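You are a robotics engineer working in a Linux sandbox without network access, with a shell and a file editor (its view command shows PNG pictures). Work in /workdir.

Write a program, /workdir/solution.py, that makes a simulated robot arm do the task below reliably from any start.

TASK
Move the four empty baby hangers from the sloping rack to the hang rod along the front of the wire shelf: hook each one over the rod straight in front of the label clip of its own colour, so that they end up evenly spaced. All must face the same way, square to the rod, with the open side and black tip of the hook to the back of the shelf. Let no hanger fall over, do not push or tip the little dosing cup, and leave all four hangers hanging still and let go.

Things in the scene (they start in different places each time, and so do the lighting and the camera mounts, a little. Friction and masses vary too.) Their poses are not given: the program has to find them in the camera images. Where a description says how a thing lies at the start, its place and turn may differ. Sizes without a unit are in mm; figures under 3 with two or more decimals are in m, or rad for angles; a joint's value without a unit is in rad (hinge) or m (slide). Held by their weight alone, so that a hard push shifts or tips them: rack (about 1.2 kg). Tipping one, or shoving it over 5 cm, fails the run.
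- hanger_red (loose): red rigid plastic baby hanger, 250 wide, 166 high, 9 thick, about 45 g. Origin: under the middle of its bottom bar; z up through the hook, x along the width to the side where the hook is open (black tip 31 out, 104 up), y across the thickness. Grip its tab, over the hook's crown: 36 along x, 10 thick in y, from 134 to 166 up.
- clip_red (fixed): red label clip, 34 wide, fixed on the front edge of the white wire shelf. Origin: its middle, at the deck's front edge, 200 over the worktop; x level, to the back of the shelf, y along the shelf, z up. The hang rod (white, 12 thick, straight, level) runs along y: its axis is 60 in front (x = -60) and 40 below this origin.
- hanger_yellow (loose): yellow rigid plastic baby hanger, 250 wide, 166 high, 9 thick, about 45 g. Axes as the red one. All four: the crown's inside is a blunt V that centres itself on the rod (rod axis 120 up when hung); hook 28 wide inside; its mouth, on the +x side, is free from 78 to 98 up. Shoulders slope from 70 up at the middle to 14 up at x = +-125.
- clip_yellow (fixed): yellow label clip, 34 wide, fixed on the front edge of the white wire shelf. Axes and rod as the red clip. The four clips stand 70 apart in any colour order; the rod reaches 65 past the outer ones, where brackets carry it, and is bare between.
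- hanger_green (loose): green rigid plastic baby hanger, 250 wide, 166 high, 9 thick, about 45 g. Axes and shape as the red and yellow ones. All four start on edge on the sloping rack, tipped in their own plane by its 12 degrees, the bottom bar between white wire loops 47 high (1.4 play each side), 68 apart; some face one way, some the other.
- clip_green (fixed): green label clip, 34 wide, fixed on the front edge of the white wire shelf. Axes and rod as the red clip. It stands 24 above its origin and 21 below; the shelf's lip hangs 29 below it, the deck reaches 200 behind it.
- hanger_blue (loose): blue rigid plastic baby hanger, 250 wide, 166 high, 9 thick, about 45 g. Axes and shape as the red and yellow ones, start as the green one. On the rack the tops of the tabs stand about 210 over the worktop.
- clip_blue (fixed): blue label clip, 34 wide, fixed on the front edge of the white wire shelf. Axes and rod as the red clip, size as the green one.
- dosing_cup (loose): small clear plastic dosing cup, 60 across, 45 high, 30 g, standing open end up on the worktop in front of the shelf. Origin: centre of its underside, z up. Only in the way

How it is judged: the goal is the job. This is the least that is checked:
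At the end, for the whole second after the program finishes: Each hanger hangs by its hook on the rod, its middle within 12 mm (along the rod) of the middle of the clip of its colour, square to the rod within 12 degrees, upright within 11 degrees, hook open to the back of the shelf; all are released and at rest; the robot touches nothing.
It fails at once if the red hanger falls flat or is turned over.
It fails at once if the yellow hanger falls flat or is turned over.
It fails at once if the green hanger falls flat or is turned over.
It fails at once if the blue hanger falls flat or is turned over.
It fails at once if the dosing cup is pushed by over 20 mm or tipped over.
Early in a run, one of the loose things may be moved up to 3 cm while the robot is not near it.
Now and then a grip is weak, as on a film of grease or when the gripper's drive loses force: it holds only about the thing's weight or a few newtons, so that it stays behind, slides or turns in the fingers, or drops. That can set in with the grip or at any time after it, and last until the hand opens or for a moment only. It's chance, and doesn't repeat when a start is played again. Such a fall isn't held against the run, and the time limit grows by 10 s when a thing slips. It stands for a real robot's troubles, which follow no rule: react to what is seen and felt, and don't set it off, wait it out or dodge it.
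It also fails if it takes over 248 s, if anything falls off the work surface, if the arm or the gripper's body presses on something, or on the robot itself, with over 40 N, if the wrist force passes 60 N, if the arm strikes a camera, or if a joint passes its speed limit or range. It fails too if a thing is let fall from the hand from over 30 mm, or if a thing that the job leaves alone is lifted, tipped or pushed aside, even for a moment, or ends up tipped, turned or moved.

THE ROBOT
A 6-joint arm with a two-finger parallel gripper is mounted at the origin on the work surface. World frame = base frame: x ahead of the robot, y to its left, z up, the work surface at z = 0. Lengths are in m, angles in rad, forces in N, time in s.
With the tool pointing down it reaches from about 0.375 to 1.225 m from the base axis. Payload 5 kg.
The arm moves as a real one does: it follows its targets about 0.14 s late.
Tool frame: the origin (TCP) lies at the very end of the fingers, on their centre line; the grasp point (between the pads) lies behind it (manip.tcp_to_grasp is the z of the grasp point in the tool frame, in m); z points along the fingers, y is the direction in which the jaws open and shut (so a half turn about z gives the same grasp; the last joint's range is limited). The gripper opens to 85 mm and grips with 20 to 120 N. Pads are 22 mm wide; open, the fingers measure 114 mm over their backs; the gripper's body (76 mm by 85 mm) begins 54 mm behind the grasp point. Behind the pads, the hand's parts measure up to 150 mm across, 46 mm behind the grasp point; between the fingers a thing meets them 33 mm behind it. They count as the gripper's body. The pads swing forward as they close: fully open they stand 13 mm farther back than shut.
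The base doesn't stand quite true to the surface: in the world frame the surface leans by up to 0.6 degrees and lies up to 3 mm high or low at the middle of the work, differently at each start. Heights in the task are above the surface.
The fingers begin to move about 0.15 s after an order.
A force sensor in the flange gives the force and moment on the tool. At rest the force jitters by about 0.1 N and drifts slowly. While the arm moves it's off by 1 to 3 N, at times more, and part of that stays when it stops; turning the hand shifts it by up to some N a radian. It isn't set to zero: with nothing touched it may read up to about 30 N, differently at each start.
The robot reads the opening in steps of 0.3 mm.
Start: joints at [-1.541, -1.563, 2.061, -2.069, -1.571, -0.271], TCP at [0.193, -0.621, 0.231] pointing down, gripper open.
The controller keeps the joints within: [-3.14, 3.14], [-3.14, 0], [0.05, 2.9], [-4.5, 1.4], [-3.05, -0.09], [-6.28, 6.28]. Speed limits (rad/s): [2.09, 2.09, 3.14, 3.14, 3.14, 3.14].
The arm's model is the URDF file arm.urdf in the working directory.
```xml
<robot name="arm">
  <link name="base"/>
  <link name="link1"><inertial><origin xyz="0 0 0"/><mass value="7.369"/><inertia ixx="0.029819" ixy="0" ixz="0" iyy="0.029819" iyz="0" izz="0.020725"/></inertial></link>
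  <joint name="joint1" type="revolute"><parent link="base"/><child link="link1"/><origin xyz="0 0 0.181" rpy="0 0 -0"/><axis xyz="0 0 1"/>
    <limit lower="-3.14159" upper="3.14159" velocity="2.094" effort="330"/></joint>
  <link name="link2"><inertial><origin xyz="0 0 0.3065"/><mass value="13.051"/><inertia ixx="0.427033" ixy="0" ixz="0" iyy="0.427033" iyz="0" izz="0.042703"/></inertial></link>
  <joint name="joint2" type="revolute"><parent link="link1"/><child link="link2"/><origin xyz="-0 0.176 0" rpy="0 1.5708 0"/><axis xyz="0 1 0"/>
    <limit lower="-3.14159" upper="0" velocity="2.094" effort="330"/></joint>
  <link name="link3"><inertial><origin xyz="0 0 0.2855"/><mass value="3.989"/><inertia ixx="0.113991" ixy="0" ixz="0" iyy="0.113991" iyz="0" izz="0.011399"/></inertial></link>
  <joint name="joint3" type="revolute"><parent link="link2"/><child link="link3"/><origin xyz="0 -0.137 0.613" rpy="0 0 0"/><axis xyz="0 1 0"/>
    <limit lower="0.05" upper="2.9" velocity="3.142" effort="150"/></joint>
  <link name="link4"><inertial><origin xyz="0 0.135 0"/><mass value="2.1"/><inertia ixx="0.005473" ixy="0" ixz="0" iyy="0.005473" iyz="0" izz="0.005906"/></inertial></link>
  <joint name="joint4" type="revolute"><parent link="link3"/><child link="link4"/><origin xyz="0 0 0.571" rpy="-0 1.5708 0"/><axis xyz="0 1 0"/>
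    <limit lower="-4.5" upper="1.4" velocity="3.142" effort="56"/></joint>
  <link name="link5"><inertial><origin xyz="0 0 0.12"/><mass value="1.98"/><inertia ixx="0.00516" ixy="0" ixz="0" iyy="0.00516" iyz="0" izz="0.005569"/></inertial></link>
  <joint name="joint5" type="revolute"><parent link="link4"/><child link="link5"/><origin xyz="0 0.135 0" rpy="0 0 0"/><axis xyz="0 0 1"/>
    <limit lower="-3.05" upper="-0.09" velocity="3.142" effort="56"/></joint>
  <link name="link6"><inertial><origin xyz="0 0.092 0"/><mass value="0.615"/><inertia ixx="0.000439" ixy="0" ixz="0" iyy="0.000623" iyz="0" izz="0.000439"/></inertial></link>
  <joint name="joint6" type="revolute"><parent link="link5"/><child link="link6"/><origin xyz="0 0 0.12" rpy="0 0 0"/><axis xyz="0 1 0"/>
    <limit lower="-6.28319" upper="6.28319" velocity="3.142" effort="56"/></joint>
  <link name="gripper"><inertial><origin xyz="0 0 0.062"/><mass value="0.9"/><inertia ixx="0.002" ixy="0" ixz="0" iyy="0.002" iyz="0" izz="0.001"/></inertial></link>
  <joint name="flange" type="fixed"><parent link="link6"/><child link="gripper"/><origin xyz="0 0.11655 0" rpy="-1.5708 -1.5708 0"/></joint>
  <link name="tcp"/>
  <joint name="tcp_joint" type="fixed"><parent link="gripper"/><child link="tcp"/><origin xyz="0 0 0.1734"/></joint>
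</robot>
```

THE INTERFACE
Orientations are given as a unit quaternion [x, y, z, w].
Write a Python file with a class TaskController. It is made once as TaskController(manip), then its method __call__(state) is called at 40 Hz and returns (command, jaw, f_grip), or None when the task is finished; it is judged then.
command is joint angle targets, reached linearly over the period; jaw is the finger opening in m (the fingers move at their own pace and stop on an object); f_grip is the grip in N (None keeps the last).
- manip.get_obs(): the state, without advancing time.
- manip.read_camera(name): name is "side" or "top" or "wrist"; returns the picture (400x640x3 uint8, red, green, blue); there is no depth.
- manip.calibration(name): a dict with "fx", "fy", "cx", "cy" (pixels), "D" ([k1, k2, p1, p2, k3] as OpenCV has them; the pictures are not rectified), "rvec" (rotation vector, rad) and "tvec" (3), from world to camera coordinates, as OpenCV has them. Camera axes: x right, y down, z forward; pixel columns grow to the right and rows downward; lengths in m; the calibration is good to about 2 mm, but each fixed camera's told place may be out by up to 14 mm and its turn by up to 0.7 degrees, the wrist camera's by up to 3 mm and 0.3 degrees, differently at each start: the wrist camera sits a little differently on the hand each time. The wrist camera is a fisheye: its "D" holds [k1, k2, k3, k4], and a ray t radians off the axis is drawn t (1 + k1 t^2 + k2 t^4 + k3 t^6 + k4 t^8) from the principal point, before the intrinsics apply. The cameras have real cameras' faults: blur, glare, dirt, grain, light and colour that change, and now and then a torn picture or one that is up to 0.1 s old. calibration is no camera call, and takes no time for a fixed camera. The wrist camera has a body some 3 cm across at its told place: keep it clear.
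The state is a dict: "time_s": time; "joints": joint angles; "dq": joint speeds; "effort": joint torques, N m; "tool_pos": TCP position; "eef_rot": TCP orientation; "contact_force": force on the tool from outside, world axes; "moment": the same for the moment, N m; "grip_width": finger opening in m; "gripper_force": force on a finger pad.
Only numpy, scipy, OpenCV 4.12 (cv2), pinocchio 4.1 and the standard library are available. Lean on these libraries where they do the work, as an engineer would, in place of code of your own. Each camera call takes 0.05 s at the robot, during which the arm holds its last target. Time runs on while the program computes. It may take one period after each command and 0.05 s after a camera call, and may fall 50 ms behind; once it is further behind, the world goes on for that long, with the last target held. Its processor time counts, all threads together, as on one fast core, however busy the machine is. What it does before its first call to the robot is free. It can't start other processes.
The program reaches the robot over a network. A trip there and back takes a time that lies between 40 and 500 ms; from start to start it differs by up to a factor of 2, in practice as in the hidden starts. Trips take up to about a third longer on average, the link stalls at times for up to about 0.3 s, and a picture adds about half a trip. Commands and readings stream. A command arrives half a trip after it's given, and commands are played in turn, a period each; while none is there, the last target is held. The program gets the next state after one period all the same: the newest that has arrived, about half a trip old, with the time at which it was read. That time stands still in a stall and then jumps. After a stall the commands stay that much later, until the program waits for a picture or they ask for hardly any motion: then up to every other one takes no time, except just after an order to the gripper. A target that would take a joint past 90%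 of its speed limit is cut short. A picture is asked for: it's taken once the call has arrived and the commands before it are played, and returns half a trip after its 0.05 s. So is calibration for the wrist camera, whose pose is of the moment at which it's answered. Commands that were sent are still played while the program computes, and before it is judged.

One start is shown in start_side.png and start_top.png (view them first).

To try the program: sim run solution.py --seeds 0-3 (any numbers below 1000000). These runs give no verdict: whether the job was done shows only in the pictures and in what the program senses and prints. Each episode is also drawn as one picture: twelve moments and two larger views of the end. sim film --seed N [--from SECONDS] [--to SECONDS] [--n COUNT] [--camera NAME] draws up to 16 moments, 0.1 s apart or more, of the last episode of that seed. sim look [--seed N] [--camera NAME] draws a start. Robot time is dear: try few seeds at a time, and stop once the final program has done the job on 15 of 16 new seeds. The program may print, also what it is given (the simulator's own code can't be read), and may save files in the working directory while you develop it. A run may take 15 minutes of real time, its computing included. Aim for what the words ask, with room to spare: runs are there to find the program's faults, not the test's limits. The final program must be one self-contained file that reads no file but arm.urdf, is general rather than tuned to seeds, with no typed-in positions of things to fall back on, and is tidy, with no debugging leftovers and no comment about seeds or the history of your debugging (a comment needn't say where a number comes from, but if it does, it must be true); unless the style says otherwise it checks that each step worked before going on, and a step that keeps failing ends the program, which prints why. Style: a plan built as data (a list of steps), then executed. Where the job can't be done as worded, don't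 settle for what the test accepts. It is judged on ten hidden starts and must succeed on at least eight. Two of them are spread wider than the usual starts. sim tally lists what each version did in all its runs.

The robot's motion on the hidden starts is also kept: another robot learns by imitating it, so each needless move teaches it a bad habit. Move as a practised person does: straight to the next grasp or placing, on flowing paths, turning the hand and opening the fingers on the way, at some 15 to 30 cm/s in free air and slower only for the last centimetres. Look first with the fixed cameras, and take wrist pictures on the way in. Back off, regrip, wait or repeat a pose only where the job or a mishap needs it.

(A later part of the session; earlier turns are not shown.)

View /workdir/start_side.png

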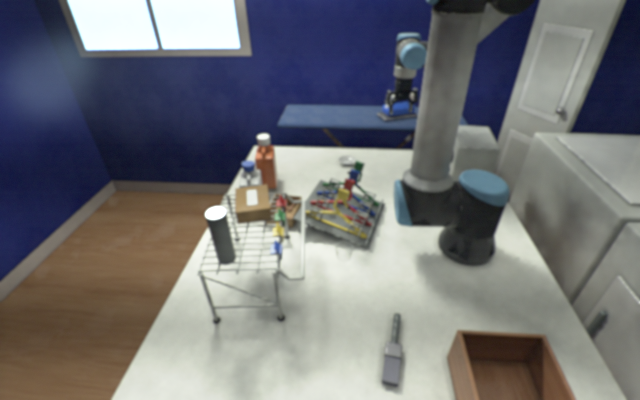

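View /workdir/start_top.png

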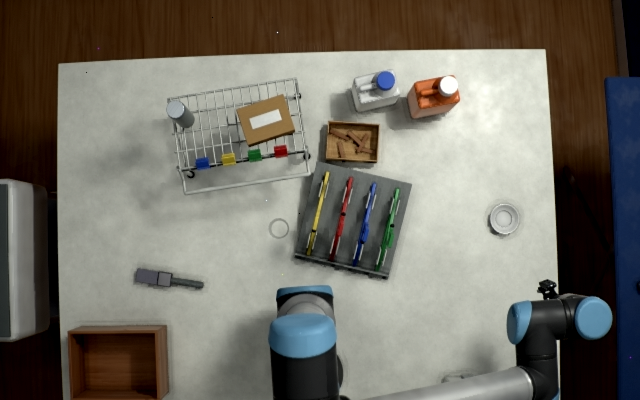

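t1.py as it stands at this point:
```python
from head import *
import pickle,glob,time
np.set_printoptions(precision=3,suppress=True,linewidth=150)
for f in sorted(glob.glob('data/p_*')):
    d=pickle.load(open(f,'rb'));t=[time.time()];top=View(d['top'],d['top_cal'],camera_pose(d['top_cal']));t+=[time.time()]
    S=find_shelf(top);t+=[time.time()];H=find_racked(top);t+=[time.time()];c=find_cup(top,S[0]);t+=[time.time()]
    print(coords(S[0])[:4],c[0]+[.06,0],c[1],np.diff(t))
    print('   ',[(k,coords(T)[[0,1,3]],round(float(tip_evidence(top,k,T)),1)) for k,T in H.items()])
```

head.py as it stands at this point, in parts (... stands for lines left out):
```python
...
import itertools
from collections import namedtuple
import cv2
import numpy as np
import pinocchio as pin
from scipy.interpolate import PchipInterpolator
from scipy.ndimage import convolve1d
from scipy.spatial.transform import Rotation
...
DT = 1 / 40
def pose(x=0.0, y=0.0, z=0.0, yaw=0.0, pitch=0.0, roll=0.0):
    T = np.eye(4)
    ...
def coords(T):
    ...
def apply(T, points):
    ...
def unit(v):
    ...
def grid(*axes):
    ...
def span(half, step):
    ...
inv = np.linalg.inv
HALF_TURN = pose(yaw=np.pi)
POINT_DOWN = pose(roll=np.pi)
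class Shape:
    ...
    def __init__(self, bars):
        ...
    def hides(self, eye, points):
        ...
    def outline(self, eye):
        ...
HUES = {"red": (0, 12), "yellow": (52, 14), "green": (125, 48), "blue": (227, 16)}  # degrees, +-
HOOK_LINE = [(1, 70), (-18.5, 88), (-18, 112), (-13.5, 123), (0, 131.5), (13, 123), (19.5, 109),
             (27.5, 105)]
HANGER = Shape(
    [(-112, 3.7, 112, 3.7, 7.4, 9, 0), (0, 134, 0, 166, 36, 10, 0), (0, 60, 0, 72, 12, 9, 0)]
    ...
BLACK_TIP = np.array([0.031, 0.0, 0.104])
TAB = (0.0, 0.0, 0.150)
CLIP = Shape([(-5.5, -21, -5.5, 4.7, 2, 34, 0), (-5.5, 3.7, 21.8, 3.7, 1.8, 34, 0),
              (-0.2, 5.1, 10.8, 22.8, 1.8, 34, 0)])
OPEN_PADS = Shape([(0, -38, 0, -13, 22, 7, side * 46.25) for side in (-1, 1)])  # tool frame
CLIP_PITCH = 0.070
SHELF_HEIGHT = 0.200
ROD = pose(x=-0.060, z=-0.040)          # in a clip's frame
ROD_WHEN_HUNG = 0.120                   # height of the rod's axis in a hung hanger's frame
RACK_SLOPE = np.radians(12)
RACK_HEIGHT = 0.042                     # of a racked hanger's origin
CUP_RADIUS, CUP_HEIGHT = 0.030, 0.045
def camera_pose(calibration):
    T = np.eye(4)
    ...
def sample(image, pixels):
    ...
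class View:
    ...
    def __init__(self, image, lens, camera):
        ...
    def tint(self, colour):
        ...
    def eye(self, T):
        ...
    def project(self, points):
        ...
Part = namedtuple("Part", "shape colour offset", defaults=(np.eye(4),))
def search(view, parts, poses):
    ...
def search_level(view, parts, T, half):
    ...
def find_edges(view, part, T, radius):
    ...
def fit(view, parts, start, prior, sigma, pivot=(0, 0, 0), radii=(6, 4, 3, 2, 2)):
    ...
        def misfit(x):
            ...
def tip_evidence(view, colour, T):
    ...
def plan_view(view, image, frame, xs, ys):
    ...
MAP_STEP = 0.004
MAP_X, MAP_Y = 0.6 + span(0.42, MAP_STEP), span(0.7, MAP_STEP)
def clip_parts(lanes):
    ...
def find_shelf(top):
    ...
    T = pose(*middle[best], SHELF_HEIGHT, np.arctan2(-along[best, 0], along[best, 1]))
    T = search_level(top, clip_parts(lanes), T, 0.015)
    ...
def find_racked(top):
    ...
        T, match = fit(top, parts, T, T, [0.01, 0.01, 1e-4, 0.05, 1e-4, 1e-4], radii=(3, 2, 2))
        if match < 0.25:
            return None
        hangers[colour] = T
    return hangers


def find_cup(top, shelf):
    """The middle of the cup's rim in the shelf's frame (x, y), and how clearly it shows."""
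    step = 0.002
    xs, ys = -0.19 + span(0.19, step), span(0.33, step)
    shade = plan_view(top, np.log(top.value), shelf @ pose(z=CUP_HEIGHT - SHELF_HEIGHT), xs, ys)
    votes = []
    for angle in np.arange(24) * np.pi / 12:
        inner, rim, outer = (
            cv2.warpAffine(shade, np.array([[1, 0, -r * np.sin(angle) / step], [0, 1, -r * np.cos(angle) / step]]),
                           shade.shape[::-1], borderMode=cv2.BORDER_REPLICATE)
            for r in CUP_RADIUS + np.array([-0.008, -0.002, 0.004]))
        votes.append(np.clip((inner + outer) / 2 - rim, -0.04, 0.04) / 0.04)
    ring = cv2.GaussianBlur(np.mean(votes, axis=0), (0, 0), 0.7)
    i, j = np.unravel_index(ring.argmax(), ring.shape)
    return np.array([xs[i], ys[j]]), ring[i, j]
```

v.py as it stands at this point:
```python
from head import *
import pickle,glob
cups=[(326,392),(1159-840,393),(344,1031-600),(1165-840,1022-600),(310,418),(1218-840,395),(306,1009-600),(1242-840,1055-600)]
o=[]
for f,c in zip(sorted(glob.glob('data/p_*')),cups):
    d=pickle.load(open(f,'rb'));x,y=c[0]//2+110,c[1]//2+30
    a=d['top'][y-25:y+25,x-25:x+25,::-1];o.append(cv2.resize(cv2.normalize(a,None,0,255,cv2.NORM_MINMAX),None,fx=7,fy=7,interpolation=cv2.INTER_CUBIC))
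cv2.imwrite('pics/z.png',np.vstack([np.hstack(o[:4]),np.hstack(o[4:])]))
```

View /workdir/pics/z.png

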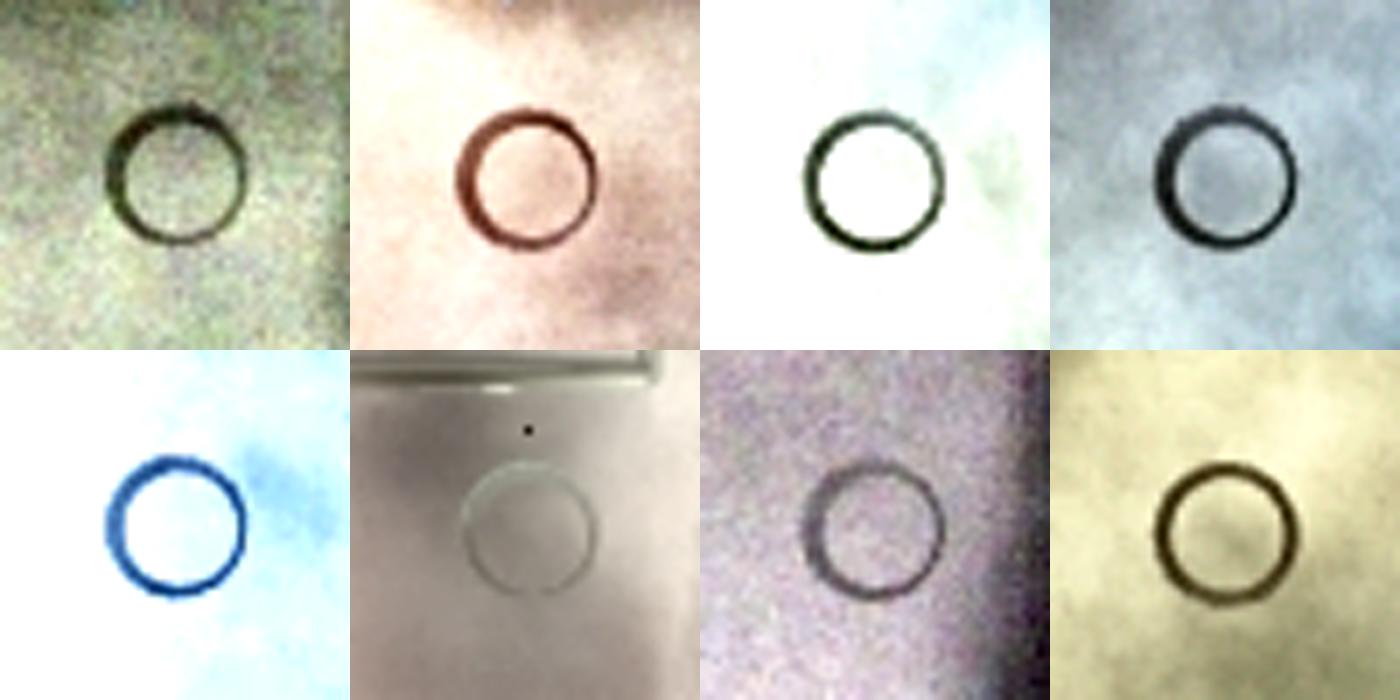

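```bash
cd /workdir; python3 - <<'E'
s=open('head.py').read()
a=s.index("def find_cup")
s=s[:a]+'''def find_cup(top, shelf):
    """The middle of the cup's rim, in the shelf's frame, and how clearly it shows (0 to 1).

    The clear rim may be lighter or darker than the worktop, so only the edges' direction counts.
    """
    step = 0.002
    xs, ys = -0.19 + span(0.19, step), span(0.33, step)
    shade = plan_view(top, np.log(top.value), shelf @ pose(z=CUP_HEIGHT - SHELF_HEIGHT), xs, ys)
    gx, gy = np.gradient(cv2.GaussianBlur(shade, (0, 0), 0.7))
    energy = gx * gx + gy * gy
    energy = energy + 2 * np.median(energy) + 1e-6
    x, y = np.moveaxis(grid(span(0.04, step), span(0.04, step)), -1, 0)
    band, angle = np.abs(np.hypot(x, y) - CUP_RADIUS + 0.002) < 0.005, 2 * np.arctan2(y, x)
    ring = (cv2.filter2D((gx * gx - gy * gy) / energy, -1, band * np.cos(angle))
            + cv2.filter2D(2 * gx * gy / energy, -1, band * np.sin(angle))) / band.sum()
    i, j = np.unravel_index(ring.argmax(), ring.shape)
    return np.array([xs[i], ys[j]]), ring[i, j]
'''
open('head.py','w').write(s)
E
OMP_NUM_THREADS=1 python3 t1.py | grep -v red
cat > tail.py <<'E'


# ---------------------------------------------------------------- motion

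FREE, NEAR, FINE = 0.27, 0.12, 0.05     # speeds in free air, near things, and at the very end
TURN_RATE = 1.9
SMOOTHING = np.hanning(17)[1:-1] / np.hanning(17).sum()
JOINT_LOW = np.array([-3.14, -3.14, 0.05, -4.5, -3.05, -6.28]) + 0.03
JOINT_HIGH = np.array([3.14, 0.0, 2.9, 1.4, -0.09, 6.28]) - 0.03
JOINT_STEP = 0.8 * DT * np.array([2.09, 2.09, 3.14, 3.14, 3.14, 3.14])


class StepFailed(Exception):
    """A step did not work; the message says why."""


class Arm:
    """Kinematics, and smooth paths through tool poses."""

    def __init__(self):
        self.model = pin.buildModelFromUrdf("arm.urdf")
        self.data = self.model.createData()
        self.tcp = self.model.getFrameId("tcp")

    def tool(self, q):
        pin.framesForwardKinematics(self.model, self.data, np.asarray(q))
        return self.data.oMf[self.tcp].homogeneous.copy()

    def solve(self, T, q):
        for _ in range(12):
            error = pin.log6(pin.SE3(inv(self.tool(q)) @ T)).vector
            if np.abs(error).max() < 1e-5:
                if np.all((q > JOINT_LOW) & (q < JOINT_HIGH)):
                    return q
                break
            jacobian = pin.computeFrameJacobian(self.model, self.data, q, self.tcp)
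            q = q + np.linalg.solve(jacobian, error)
        raise StepFailed(f"the hand cannot reach {T[:3, 3].round(3)}")

    def path(self, q, legs):
        """Joint targets, one a period, that flow from q through the legs' (tool pose, speed)."""
        points, times = [coords(self.tool(q) @ POINT_DOWN)], [0.0]
        for T, speed in legs:
            point = coords(T @ POINT_DOWN)
            point[3:] = np.unwrap([points[-1][3:], point[3:]], axis=0)[1]
            change = point - points[-1]
            times.append(times[-1] + max(np.linalg.norm(change[:3]) / speed, DT,
                                         np.linalg.norm(change[3:]) / TURN_RATE))
            points.append(point)
        track = PchipInterpolator(times, points)(np.linspace(0, times[-1], int(times[-1] / DT) + 2))
        track = np.pad(track, ((len(SMOOTHING) // 2,) * 2, (0, 0)), mode="edge")
        for point in convolve1d(track, SMOOTHING, axis=0, mode="nearest"):
            goal = self.solve(pose(*point) @ POINT_DOWN, q)
            parts = int(np.max(np.abs(goal - q) / JOINT_STEP)) + 1
            yield from np.linspace(q, goal, parts + 1)[1:]
            q = goal


def raised(T, height):
    return pose(z=height) @ T


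def heading(T):
    return np.arctan2(T[1, 0], T[0, 0])


def wrap(angle):
    return (angle + np.pi) % (2 * np.pi) - np.pi


# ---------------------------------------------------------------- the task

GRIP_FORCE = 30.0
JAW_OPEN, JAW_SHUT = 0.038, 0.0
HAND_ON_TAB = pose(z=0.132) @ POINT_DOWN    # the tool in a hanger's frame, camera over the tip
CARRY_HEIGHT = 0.240                        # of a hanger's bottom bar: over tabs, clips and bottles
# The rod's way through a hanger's frame (x, z): over the shoulder, then through the hook's mouth.
WAY_TO_MOUTH = [(0.170, -0.020), (0.155, 0.025), (0.115, 0.055), (0.065, 0.069)]
WAY_INTO_HOOK = [(0.031, 0.078), (0.012, 0.089), (0.001, 0.102)]
SEAT_GAP = 0.0015
BUMP_FORCE = 15.0
ATTEMPTS = 3

Step = namedtuple("Step", "action colour", defaults=(None,))


class TaskController:
    def __init__(self, manip):
        self.manip, self.arm = manip, Arm()
        self.state = self.q = None
        self.jaw = 0.085
        self.hangers = {}       # colour: pose in the world, when last seen or let go
        self.evidence = {}      # colour: how sure it is that the pose has the tip on the right side
        self.shelf = self.lanes = self.cup = None
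        self.shelf_measured = self.rack_measured = False
        self.grip = None        # the held hanger's pose in the tool frame
        self.program = self.run()

    def __call__(self, state):
        self.state = state
        if self.q is None:
            self.q = np.array(state["joints"])
        return next(self.program, None)

    def run(self):
        try:
            self.survey()
            for step in self.make_plan():
                yield from getattr(self, step.action)(step.colour)
        except StepFailed as failure:
            print("Stopped:", failure)

    def make_plan(self):
        order = sorted(HUES, key=lambda c: -np.cos(heading(self.hangers[c])) * self.evidence[c])
        plan = [Step(action, colour) for colour in order
                for action in ("approach", "grasp", "carry", "hook", "release")]
        return plan + [Step("finish")]

    # ---- moving and looking

    @property
    def hand(self):
        return self.arm.tool(self.q)

    def hold(self, seconds):
        for _ in range(round(seconds / DT)):
            yield self.q, self.jaw, GRIP_FORCE

    def move(self, legs, check=None):
        for self.q in self.arm.path(self.q, legs):
            yield self.q, self.jaw, GRIP_FORCE
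            if check:
                check()

    def look_top(self):
        return View(self.manip.read_camera("top"), self.top_lens, camera_pose(self.top_lens))

    def look_wrist(self):
        image = self.manip.read_camera("wrist")
        tool = self.arm.tool(self.manip.get_obs()["joints"])
        return View(image, self.wrist_lens, tool @ self.mount)

    def transit(self, start, goal):
        """Legs that lead from one tool pose to another, turning the way the last joint has room."""
        turn = wrap(heading(goal) - heading(start))
        sweep = wrap(np.arctan2(goal[1, 3], goal[0, 3]) - np.arctan2(start[1, 3], start[0, 3]))
        if abs(self.q[5] + sweep - turn) > 5.7:
            turn -= np.sign(turn) * 2 * np.pi
        a, b = coords(start @ POINT_DOWN), coords(goal @ POINT_DOWN)
        b[3] = a[3] + turn
        return [(pose(*(a + u * (b - a))) @ POINT_DOWN, FREE) for u in (0, 0.5, 1)]

    def weigh_tip(self, view, colour):
        self.evidence[colour] += tip_evidence(view, colour, self.hangers[colour])
        if self.evidence[colour] < 0:
            self.hangers[colour] = self.hangers[colour] @ HALF_TURN
            self.evidence[colour] *= -1

    # ---- steps

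    def survey(self):
        self.top_lens = self.manip.calibration("top")
        self.wrist_lens = self.manip.calibration("wrist")
        self.mount = inv(self.hand) @ camera_pose(self.wrist_lens)
        top = self.look_top()
        self.shelf, self.lanes = find_shelf(top)
        self.hangers = find_racked(top)
        self.cup = find_cup(top, self.shelf)[0]
        for colour in HUES:
            self.evidence[colour] = 0.0
            self.weigh_tip(top, colour)
        view = self.look_wrist()
        tool = view.camera @ inv(self.mount)
        pads, match = fit(view, [Part(OPEN_PADS, "dark")], tool, tool,
                          [0.002, 0.002, 0.001, 1e-4, 1e-4, 1e-4], radii=(8, 6, 4, 3, 2))
        print("pads", coords(inv(tool) @ pads)[:3] * 1e3, match)
        self.mount = inv(pads) @ view.camera

    def grasp_pose(self, colour):
        options = [self.hangers[colour] @ turn @ HAND_ON_TAB for turn in (np.eye(4), HALF_TURN)]
        if not self.shelf_measured:
            return options[0]
        return max(options, key=lambda T: T[:3, 0] @ self.hand[:3, 0])

    def sight_hanger(self, view, colour, reach):
        parts = [Part(HANGER, colour)]
        T = search_level(view, parts, self.hangers[colour], reach)
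        for _ in range(2):
            self.hangers[colour], match = fit(view, parts, T, T, [0.01, 0.01, 0.004, 0.03, 0.008, 0.02])
            self.weigh_tip(view, colour)
            if self.hangers[colour][:3, 0] @ T[:3, 0] > 0:
                break
            T = self.hangers[colour]
        print("sight", colour, coords(self.hangers[colour]), round(match, 2), self.evidence[colour])
        return match

    def approach(self, colour):
        self.jaw = JAW_OPEN
        hover = self.grasp_pose(colour) @ pose(z=-0.07 if self.rack_measured else -0.10)
        start = raised(self.hand, 0.05)
        top = max(start[2, 3], hover[2, 3]) + 0.02
        legs = self.transit(start, hover)
        legs[1] = (raised(legs[1][0], top - legs[1][0][2, 3]), FREE)
        yield from self.move(legs)
        yield from self.hold(0.2)
        view = self.look_wrist()
        if self.rack_measured:
            self.sight_hanger(view, colour, 0.035)
        else:
            shifts = []
            for other in HUES:
                before = self.hangers[other][:2, 3]
                self.sight_hanger(view, other, 0.05)
                shifts.append(self.hangers[other][:2, 3] - before)
            self.shelf = pose(*np.median(shifts, axis=0)) @ self.shelf
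            self.rack_measured = True

    def grasp(self, colour):
        hand = self.grasp_pose(colour)
        yield from self.move([(hand @ pose(z=-0.045), NEAR), (hand @ pose(z=-0.015), NEAR), (hand, FINE)])
        self.jaw = JAW_SHUT
        yield from self.hold(0.3)
        for _ in range(60):
            yield from self.hold(DT)
            if self.state["grip_width"] < 0.012:
                break
        self.grip = inv(hand) @ self.hangers[colour]

    def hand_at(self, colour, x, z):
        """The tool pose that puts the rod, in the colour's lane, at (x, z) in the held hanger."""
        return self.shelf @ pose(y=self.lanes[colour]) @ ROD @ pose(x=-x, z=-z) @ inv(self.grip)

    def carry(self, colour):
        hanger = self.hangers[colour]
        upright = pose(*hanger[:2, 3], CARRY_HEIGHT - 0.015, heading(hanger)) @ inv(self.grip)
        way = [self.hand_at(colour, *point) for point in WAY_TO_MOUTH]
        over = raised(way[0], upright[2, 3] - way[0][2, 3])
        (a, _), (b, _), (c, _) = self.transit(upright, over)
        a, c = a.copy(), c.copy()
        gap = unit(c[:3, 3] - a[:3, 3]) * 0.03
        a[:3, 3] += gap
        c[:3, 3] -= gap
        legs = [(raised(self.hand, 0.015), FINE * 1.5), (raised(self.hand, 0.065), NEAR * 1.5), (a, FREE),
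                (raised(b, 0.03), FREE), (c, FREE), (way[0], FREE), (way[1], FREE), (way[2], 0.2), (way[3], NEAR)]
        yield from self.move(legs)
        yield from self.hold(0.2)
        view = self.look_wrist()
        tool = view.camera @ inv(self.mount)
        parts = [Part(HANGER, colour)]
        T, match = fit(view, parts, tool @ self.grip, tool @ self.grip, [0.002, 0.002, 0.002, 0.02, 0.03, 0.02], TAB)
        print("in hand", coords(inv(tool @ self.grip @ pose(*TAB)) @ T @ pose(*TAB)) * 1e3, match, tip_evidence(view, colour, T))
        parts = clip_parts(self.lanes)
        T = self.shelf if self.shelf_measured else search_level(view, parts, self.shelf, 0.035)
        T, match = fit(view, parts, T, T, [0.005, 0.005, 0.004, 0.02, 0.006, 0.006])
        print("shelf", coords(T), match)
        if match > 0.4 and tool[:3, 0] @ T[:3, 0] > 0:
            self.shelf, self.shelf_measured = T, True

    def hook(self, colour):
        legs = [(self.hand_at(colour, *point), NEAR * 0.75) for point in WAY_INTO_HOOK]
        yield from self.move(legs + [(self.hand_at(colour, 0, ROD_WHEN_HUNG - SEAT_GAP), FINE * 0.8)])

    def release(self, colour):
        self.hangers[colour] = self.hand @ self.grip
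        self.jaw = JAW_OPEN
        yield from self.hold(0.5)

    def finish(self, _):
        yield from self.move([(raised(self.hand, 0.08), 0.2)])
        for _ in range(12):
            self.look_wrist()
E
cat > dev.py <<'E'


# ---- development logging (not part of the solution)
import pickle, time, os
np.set_printoptions(precision=4, suppress=True, linewidth=170)
_Base = TaskController
class _Spy:
    def __init__(s, m, log): s.m, s.log, s.tcp_to_grasp = m, log, m.tcp_to_grasp
    def get_obs(s): return s.m.get_obs()
    def calibration(s, n):
        c = s.m.calibration(n); s.log['cal_' + n] = c; return c
    def read_camera(s, n):
        im = s.m.read_camera(n); o = s.owner
        s.log['pics'].append(dict(name=n, im=im, st=s.m.get_obs(), q=o.q, mount=getattr(o, 'mount', None), grip=o.grip, shelf=o.shelf, lanes=o.lanes, hangers=dict(o.hangers or {})))
        return im
class TaskController(_Base):
    def __init__(s, m):
        s.log = dict(pics=[], st=[]); spy = _Spy(m, s.log); spy.owner = s
        super().__init__(spy)
    def __call__(s, st):
        r = None
        try:
            r = super().__call__(st)
            s.log['st'].append((st, r))
        finally:
            if r is None:
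                name = 'r_%d' % (time.time_ns() // 1000000 % 10**8); print('log', name)
                pickle.dump(s.log, open('/workdir/data/%s.pkl' % name, 'wb'))
        return r
E
cat > mk.sh <<'E'
cat head.py tail.py > solution.py; cat solution.py dev.py > trial.py
E
sh mk.sh; sim run trial.py --seeds 0
```

```text
[0.584 0.2   0.2   0.247] [-0.088 -0.076] 0.7603852705522017 [0.011 0.044 0.154 0.011]
[0.676 0.085 0.2   0.178] [-0.188  0.072] 0.8314217307350852 [0.009 0.041 0.147 0.01 ]
[0.675 0.151 0.2   0.112] [-0.228 -0.056] 0.9136251969770952 [0.006 0.044 0.156 0.01 ]
[0.566 0.328 0.2   0.078] [-0.128 -0.19 ] 0.8717552185058594 [0.005 0.037 0.145 0.01 ]
[0.561 0.324 0.2   0.071] [-0.116 -0.198] 0.9080861871892756 [0.005 0.044 0.156 0.01 ]
[ 0.555  0.152  0.2   -0.005] [-0.162  0.292] 0.5290117437189276 [0.005 0.042 0.137 0.01 ]
[0.652 0.265 0.2   0.233] [-0.2   -0.102] 0.7960790460759943 [0.005 0.038 0.141 0.01 ]
[0.612 0.267 0.2   0.061] [-0.21  -0.256] 0.9012908935546875 [0.005 0.038 0.141 0.01 ]
seed 0: ran (55.44 s, 0.42 s of it while the program computed)
  peaks (forces smoothed over 0.04 s; joint_speed as a share of its limit): {'wrist_N': 32.83, 'joint_speed': 0.65}
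  printed:
    pads [-0.5674  0.9991 -0.6415] 0.2631578947368421
    sight red [ 0.4681 -0.2269  0.0401 -0.3801 -0.2049 -0.0065] 0.66 2.0876946
    sight yellow [ 0.4174 -0.3532  0.0419  2.7601  0.2081 -0.0027] 0.58 2.7199645
    sight green [ 0.4422 -0.2895  0.0419 -0.3829 -0.2099  0.0136] 0.86 1.599277
    sight blue [ 0.3925 -0.4162  0.0406  2.7596  0.2065 -0.0024] 0.76 3.2249885
    in hand [ 1.0227 -0.6088 -0.599   3.7203  3.4815  8.8392] 0.4888888888888889 -0.8884151
    shelf [ 0.6654  0.1514  0.2025  0.1311 -0.0003  0.0027] 0.752895752895753
    sight red [ 0.4682 -0.2279  0.0407 -0.3835 -0.2046  0.0127] 0.84 1.8682132
    in hand [ 0.4015 -0.6059 -0.4228  4.611   4.0935 11.3337] 0.5185185185185185 0.1282599
    shelf [ 0.6662  0.1515  0.2021  0.1316 -0.0008  0.0041] 0.6801801801801802
    sight yellow [ 0.4154 -0.3545  0.0414  2.7475  0.2096 -0.0118] 0.65 3.7199645
    in hand [-0.3259  0.0423 -0.3607  2.691  -4.6132 -9.1703] 0.47058823529411764 1.0
    shelf [ 0.6674  0.1527  0.2021  0.1357 -0.0011  0.0036] 0.20522388059701493
    sight blue [ 0.3926 -0.4205  0.0387  2.7588  0.2065  0.0076] 0.87 4.1083317
    in hand [-0.2862 -0.664  -0.1907  3.0233  5.0502 12.2425] 0.5073529411764706 -0.05535841
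    shelf [ 0.6644  0.1514  0.2034  0.1333 -0.0013  0.0073] 0.6896551724137931
    log r_14431151
seed 0 drawn, picture: /workdir/pics/film_10_0.png
1 run
```

View /workdir/pics/film_10_0.png

```bash
cd /workdir; cat > show.py <<'E'
import sys,pickle,cv2,numpy as np
from solution import *
np.set_printoptions(precision=1,suppress=True,linewidth=170)
L=pickle.load(open('data/%s.pkl'%sys.argv[1],'rb'))
idx=eval(sys.argv[2]) if len(sys.argv)>2 else range(1,13)
ims=[]
for i in idx:
    if i<len(L['pics']):
        p=L['pics'][i];im=p['im'][...,::-1].copy();cv2.putText(im,'%d t=%.1f'%(i,p['st']['time_s']),(5,20),0,.6,(0,0,255),2);ims.append(im)
ims+=[ims[0]*0]*(-len(ims)%3)
cv2.imwrite('pics/z.png',np.vstack([np.hstack(ims[i:i+3]) for i in range(0,len(ims),3)]))
E
cat > tr.py <<'E'
import sys,pickle,numpy as np
np.set_printoptions(precision=1,suppress=True,linewidth=170)
L=pickle.load(open('data/%s.pkl'%sys.argv[1],'rb'));a,b,k=float(sys.argv[2]),float(sys.argv[3]),int(sys.argv[4])
f0=L['st'][0][0]['contact_force']
for st,r in L['st'][::k]:
    if a<=st['time_s']<=b and r:print('%.2f'%st['time_s'],st['tool_pos']*1e3,st['contact_force']-f0,'w %.1f gf %.1f jaw %.0f'%(st['grip_width']*1e3,st['gripper_force'],r[1]*1e3))
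E
python3 show.py r_14431151; python3 tr.py r_14431151 3 18 5
```

View /workdir/pics/z.png

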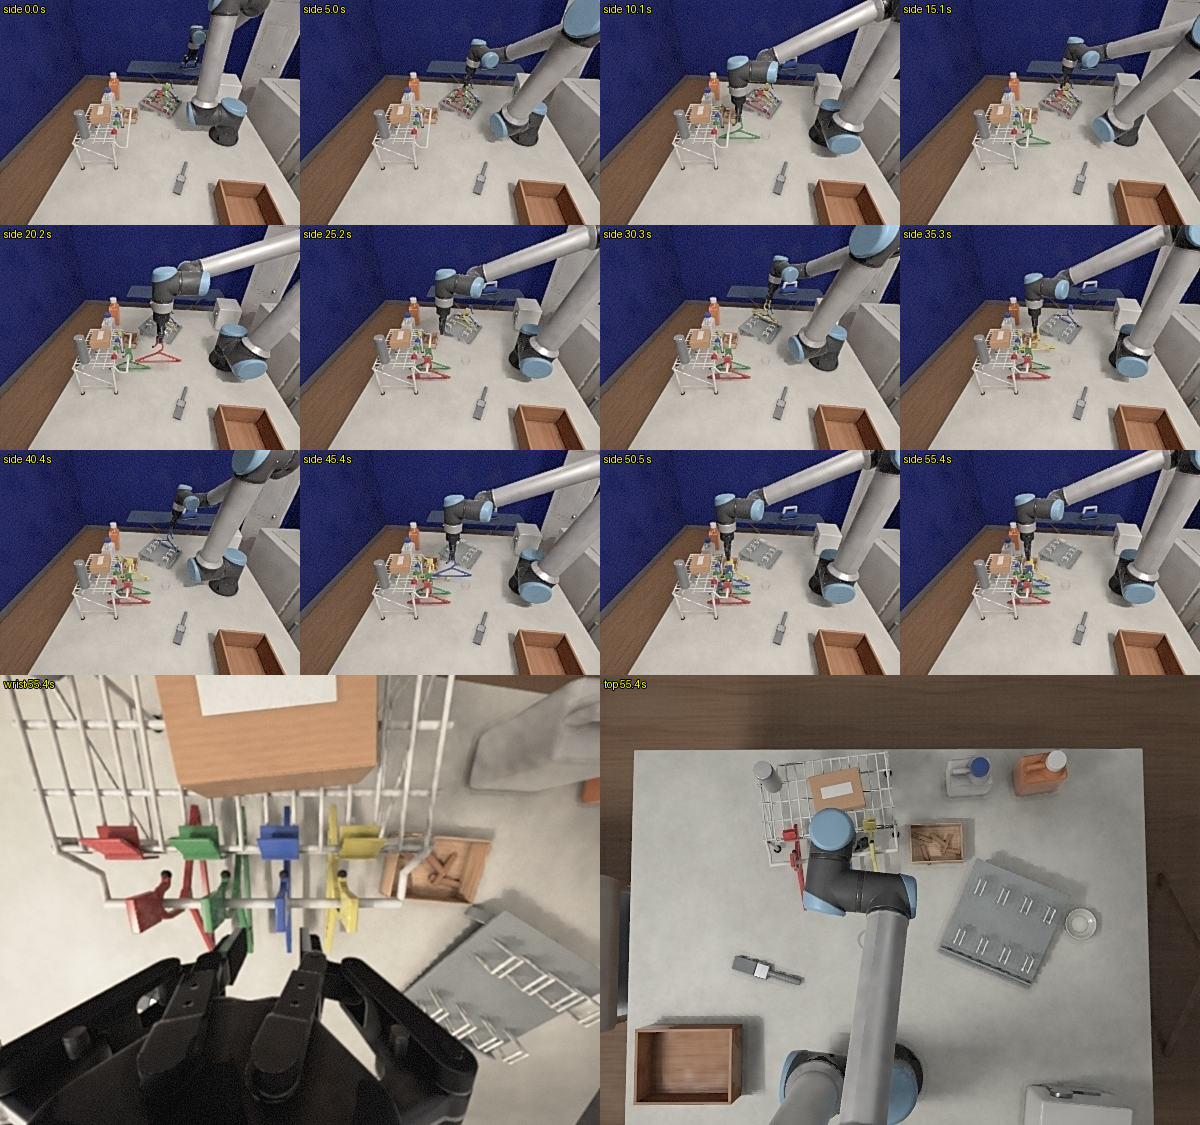

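```text
3.12 [ 362.2 -339.1  288.3] [-6.  -1.2 -2.1] w 38.0 gf 0.0 jaw 38
3.24 [ 379.1 -310.9  281.2] [-6.3 -2.2 -1. ] w 38.0 gf 0.0 jaw 38
3.36 [ 392.9 -287.7  274.5] [-7.3 -2.4 -2.7] w 38.0 gf 0.0 jaw 38
4.02 [ 403.3 -270.   269.1] [-8.1 -2.4 -2.4] w 38.0 gf 0.0 jaw 38
4.13 [ 403.3 -269.9  269.1] [-7.8 -2.7 -2.1] w 38.0 gf 0.0 jaw 38
4.25 [ 403.3 -269.9  269.1] [-7.9 -2.4 -2.2] w 38.0 gf 0.0 jaw 38
4.39 [ 403.3 -270.1  268.4] [-8.3 -2.1 -2.1] w 38.0 gf 0.0 jaw 38
4.51 [ 403.5 -271.   264.2] [-7.5 -2.1 -1. ] w 38.0 gf 0.0 jaw 38
4.63 [ 404.  -272.9  253.3] [-7.4 -1.6 -1.5] w 38.0 gf 0.0 jaw 38
4.77 [ 404.9 -275.2  238.4] [-8.8 -3.2 -1.2] w 38.0 gf 0.0 jaw 38
4.88 [ 406.1 -276.7  225.8] [-7.9 -2.5 -1.7] w 38.0 gf 0.0 jaw 38
5.02 [ 408.4 -278.4  208.9] [-7.4 -2.6 -1.8] w 38.0 gf 0.0 jaw 38
5.12 [ 410.3 -279.2  198.2] [-8.8 -2.1 -2. ] w 38.0 gf 0.0 jaw 38
5.25 [ 412.8 -279.9  186.2] [-7.9 -3.7 -1.6] w 38.0 gf 0.0 jaw 38
5.38 [ 414.6 -280.4  177.6] [-7.7 -1.4 -1.4] w 38.0 gf 0.0 jaw 0
5.52 [ 415.5 -280.7  172.8] [-8.1 -2.7 -1.5] w 38.0 gf 0.0 jaw 0
5.63 [ 415.9 -280.8  171.3] [-8.2 -1.8 -1.7] w 38.0 gf 0.0 jaw 0
5.76 [ 416.  -280.8  171. ] [-7.7 -2.2 -1.7] w 34.6 gf 0.0 jaw 0
5.88 [ 416.  -280.9  171. ] [-7.8 -2.1 -1.6] w 16.1 gf 0.0 jaw 0
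6.01 [ 416.  -280.9  171. ] [-8.1 -2.  -0.6] w 9.4 gf 32.6 jaw 0
6.12 [ 416.  -281.   171.1] [-8.  -2.  -0.6] w 9.4 gf 32.7 jaw 0
6.27 [ 416.  -281.   171.1] [-8.  -2.2 -0.6] w 9.4 gf 32.7 jaw 0
6.38 [ 415.9 -280.9  171.1] [-7.6 -2.  -2.4] w 9.4 gf 32.5 jaw 0
6.52 [ 415.9 -280.8  173.3] [-8.4 -2.5 -3.4] w 9.4 gf 32.5 jaw 0
6.64 [ 415.8 -280.7  180.8] [-7.6 -2.2 -3.4] w 9.4 gf 32.4 jaw 0
6.77 [ 415.9 -280.8  195.1] [-8.  -2.9 -4.5] w 9.4 gf 32.4 jaw 0
6.88 [ 416.  -280.9  213.1] [-7.5 -2.6 -2.3] w 9.4 gf 32.4 jaw 0
7.02 [ 417.9 -280.1  243.7] [-8.9 -2.3 -3.1] w 9.4 gf 32.4 jaw 0
7.13 [ 423.1 -277.7  275.4] [-9.5 -1.7 -1.4] w 9.4 gf 32.4 jaw 0
7.24 [ 430.4 -273.5  307.2] [-7.4 -1.6 -2.9] w 9.4 gf 32.4 jaw 0
7.38 [ 438.6 -264.7  341. ] [-7.1 -2.5  0.2] w 9.4 gf 32.4 jaw 0
7.49 [ 441.3 -253.8  356.5] [-7.9 -2.3  1. ] w 9.4 gf 32.4 jaw 0
7.64 [ 441.9 -227.5  368.5] [-8.4 -4.  -1.1] w 9.4 gf 32.4 jaw 0
7.74 [ 441.9 -202.6  374.3] [-9.  -2.6 -0.3] w 9.4 gf 32.4 jaw 0
7.88 [ 441.7 -160.5  380.6] [-8.9 -2.1  0.7] w 9.4 gf 32.4 jaw 0
8.02 [ 441.4 -118.3  384.5] [-9.7 -4.5 -1.2] w 9.4 gf 32.4 jaw 0
8.13 [441.  -82.8 386.2] [-10.3  -4.4  -0.8] w 9.4 gf 32.4 jaw 0
8.24 [440.7 -51.6 386.3] [-9.5 -4.  -0.1] w 9.4 gf 32.4 jaw 0
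8.39 [440.4  -8.6 384.1] [-10.1  -5.2   0.7] w 9.4 gf 32.4 jaw 0
8.52 [440.1  27.4 380.3] [-11.6  -4.4  -0.4] w 9.4 gf 32.4 jaw 0
8.60 [439.9  50.9 376.9] [-9.8 -6.6 -1.4] w 9.4 gf 32.4 jaw 0
8.76 [439.4  91.9 368.2] [-8.3 -5.1 -0.4] w 9.4 gf 32.4 jaw 0
8.89 [439.2 121.5 356.8] [-11.4  -6.7   0.3] w 9.4 gf 32.4 jaw 0
8.99 [439.3 139.7 341.4] [-11.4  -6.3   2.3] w 9.4 gf 32.4 jaw 0
9.12 [441.6 154.7 311.2] [-11.1  -5.    0.8] w 9.4 gf 32.4 jaw 0
9.26 [450.2 159.9 280.6] [-11.4  -5.6  -0.2] w 9.4 gf 32.4 jaw 0
9.39 [466.6 162.3 256.9] [-12.9  -6.1  -0.5] w 9.4 gf 32.4 jaw 0
9.45 [475.2 163.4 249.3] [-10.9  -5.7  -0.2] w 9.4 gf 32.4 jaw 0
9.62 [499.5 166.1 235.3] [-9.2 -5.8 -0.4] w 9.4 gf 32.4 jaw 0
9.76 [516.3 168.  228.8] [-10.7  -5.8  -0.7] w 9.4 gf 32.4 jaw 0
9.88 [528.6 169.4 225.5] [-11.3  -5.7  -0.6] w 9.4 gf 32.4 jaw 0
10.43 [542.7 171.  222.9] [-10.7  -5.8  -0.5] w 9.4 gf 32.4 jaw 0
10.53 [542.7 171.  222.9] [-10.8  -5.6  -0.7] w 9.4 gf 32.4 jaw 0
10.68 [542.7 171.  223. ] [-10.9  -5.6  -0.6] w 9.4 gf 32.4 jaw 0
10.80 [542.8 171.1 222.9] [-11.3  -5.9  -0.6] w 9.4 gf 32.4 jaw 0
10.93 [544.9 171.3 222.7] [-11.7  -6.1  -1.4] w 9.4 gf 32.4 jaw 0
11.04 [550.  171.9 221.8] [-11.4  -6.4  -0.2] w 9.4 gf 32.4 jaw 0
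11.15 [558.1 172.8 220.1] [-12.1  -5.8  -1.3] w 9.4 gf 32.4 jaw 0
11.31 [571.1 174.3 216. ] [-11.3  -6.5  -0.3] w 9.4 gf 32.4 jaw 0
11.41 [579.  175.3 212.1] [-10.7  -6.8  -1.7] w 9.4 gf 32.4 jaw 0
11.56 [590.  176.7 204.3] [-11.6  -6.   -0.1] w 9.4 gf 32.4 jaw 0
11.68 [596.5 177.6 197. ] [-10.8  -6.8  -0.1] w 9.4 gf 32.4 jaw 0
11.79 [599.7 178.  190.3] [-10.7  -6.   -0.8] w 9.4 gf 32.4 jaw 0
11.93 [600.8 178.2 183.9] [-10.1  -6.2  -0.1] w 9.4 gf 32.4 jaw 0
12.04 [601.2 178.3 179.7] [-11.1  -6.1  -1. ] w 9.4 gf 32.4 jaw 38
12.18 [601.6 178.3 177.8] [-25.   -8.2  28.4] w 9.4 gf 37.0 jaw 38
12.31 [602.  178.3 177.6] [-26.7  -7.6  30. ] w 9.4 gf 37.3 jaw 38
12.41 [601.5 178.3 176.5] [-11.7  -5.6  -0.4] w 20.2 gf 0.0 jaw 38
12.53 [601.4 178.3 176.2] [-10.8  -5.7   0.1] w 37.0 gf 0.0 jaw 38
12.67 [601.4 178.3 176.1] [-10.9  -5.9   0.1] w 38.0 gf 0.0 jaw 38
12.79 [601.4 178.3 176.1] [-10.6  -5.6   0. ] w 38.0 gf 0.0 jaw 38
12.93 [601.2 178.3 177.7] [-10.5  -6.5  -1.5] w 38.0 gf 0.0 jaw 38
13.06 [601.1 178.2 191.5] [-10.5  -5.5  -1.1] w 38.0 gf 0.0 jaw 38
13.18 [601.1 177.3 213.1] [-10.4  -4.9   0.9] w 38.0 gf 0.0 jaw 38
13.31 [597.9 169.6 230.8] [-10.1  -4.4  -0.4] w 38.0 gf 0.0 jaw 38
13.43 [589.6 150.7 240.3] [-10.7  -3.5   0.9] w 38.0 gf 0.0 jaw 38
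13.54 [578.7 125.6 246.4] [-10.1  -2.4  -1.1] w 38.0 gf 0.0 jaw 38
13.67 [563.1  89.8 251.7] [-9.5 -3.8 -0.3] w 38.0 gf 0.0 jaw 38
13.79 [546.1  51.  255.2] [-11.3  -6.4   0.8] w 38.0 gf 0.0 jaw 38
13.92 [529.6  13.3 257.2] [-11.2  -5.7  -1.4] w 38.0 gf 0.0 jaw 38
14.04 [514.5 -20.6 257.8] [-9.9 -2.7 -0.7] w 38.0 gf 0.0 jaw 38
14.18 [498.8 -56.1 257.1] [-9.7 -2.4 -0.6] w 38.0 gf 0.0 jaw 38
14.31 [485.3 -86.8 255.5] [-9.1 -1.5 -0.5] w 38.0 gf 0.0 jaw 38
14.41 [ 474.5 -111.3  253.5] [-7.  -3.  -1.6] w 38.0 gf 0.0 jaw 38
14.55 [ 459.3 -146.1  249.5] [-7.4 -2.2 -1.8] w 38.0 gf 0.0 jaw 38
14.68 [ 446.  -176.1  244.6] [-8.2 -2.4 -2.3] w 38.0 gf 0.0 jaw 38
14.80 [ 435.8 -199.   240.3] [-8.6 -3.4 -1.2] w 38.0 gf 0.0 jaw 38
15.32 [ 430.4 -210.5  237.9] [-8.  -1.8 -1.5] w 38.0 gf 0.0 jaw 38
15.45 [ 430.4 -210.5  237.9] [-7.9 -1.7 -1.5] w 38.0 gf 0.0 jaw 38
15.57 [ 430.5 -210.6  237.9] [-7.8 -1.9 -1.5] w 38.0 gf 0.0 jaw 38
15.68 [ 430.7 -211.   236.5] [-6.8 -1.4 -1.2] w 38.0 gf 0.0 jaw 38
15.82 [ 432.2 -213.5  227.6] [-8.  -1.9 -0.9] w 38.0 gf 0.0 jaw 38
15.94 [ 434.1 -215.9  215.4] [-7.5 -1.7 -1.4] w 38.0 gf 0.0 jaw 38
16.07 [ 436.9 -217.5  199.8] [-7.  -2.3 -1.2] w 38.0 gf 0.0 jaw 38
16.18 [ 438.8 -218.1  189.5] [-7.7 -2.2 -1.7] w 38.0 gf 0.0 jaw 38
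16.32 [ 440.9 -218.8  178.9] [-8.  -1.9 -1.4] w 38.0 gf 0.0 jaw 38
16.40 [ 441.7 -219.   174.6] [-8.6 -2.6 -1.8] w 38.0 gf 0.0 jaw 0
16.57 [ 442.6 -219.3  170.7] [-7.4 -1.6 -1.6] w 38.0 gf 0.0 jaw 0
16.68 [ 442.6 -219.4  170.1] [-7.8 -1.6 -1.5] w 38.0 gf 0.0 jaw 0
16.81 [ 442.7 -219.4  170. ] [-8.  -1.4 -1.9] w 29.7 gf 0.0 jaw 0
16.95 [ 442.7 -219.4  169.9] [-10.2  -2.7   2.1] w 9.4 gf 32.4 jaw 0
17.07 [ 442.8 -219.4  170. ] [-8.4 -1.6 -0.8] w 9.4 gf 32.0 jaw 0
17.19 [ 442.8 -219.4  170. ] [-8.2 -1.9 -0.6] w 9.4 gf 32.0 jaw 0
17.31 [ 442.8 -219.4  170. ] [-8.3 -2.  -1.4] w 9.4 gf 31.9 jaw 0
17.42 [ 442.7 -219.3  170.4] [-8.1 -2.3 -3.2] w 9.4 gf 31.8 jaw 0
17.57 [ 442.6 -219.2  175.6] [-8.  -0.5 -5.2] w 9.4 gf 31.8 jaw 0
17.68 [ 442.6 -219.3  185.7] [-8.8 -1.1 -3.6] w 9.4 gf 31.8 jaw 0
17.81 [ 442.7 -219.3  203.4] [-7.8 -2.5 -3.5] w 9.4 gf 31.8 jaw 0
17.95 [ 443.5 -219.1  231.2] [-8.1 -0.   0.1] w 9.4 gf 31.8 jaw 0
```

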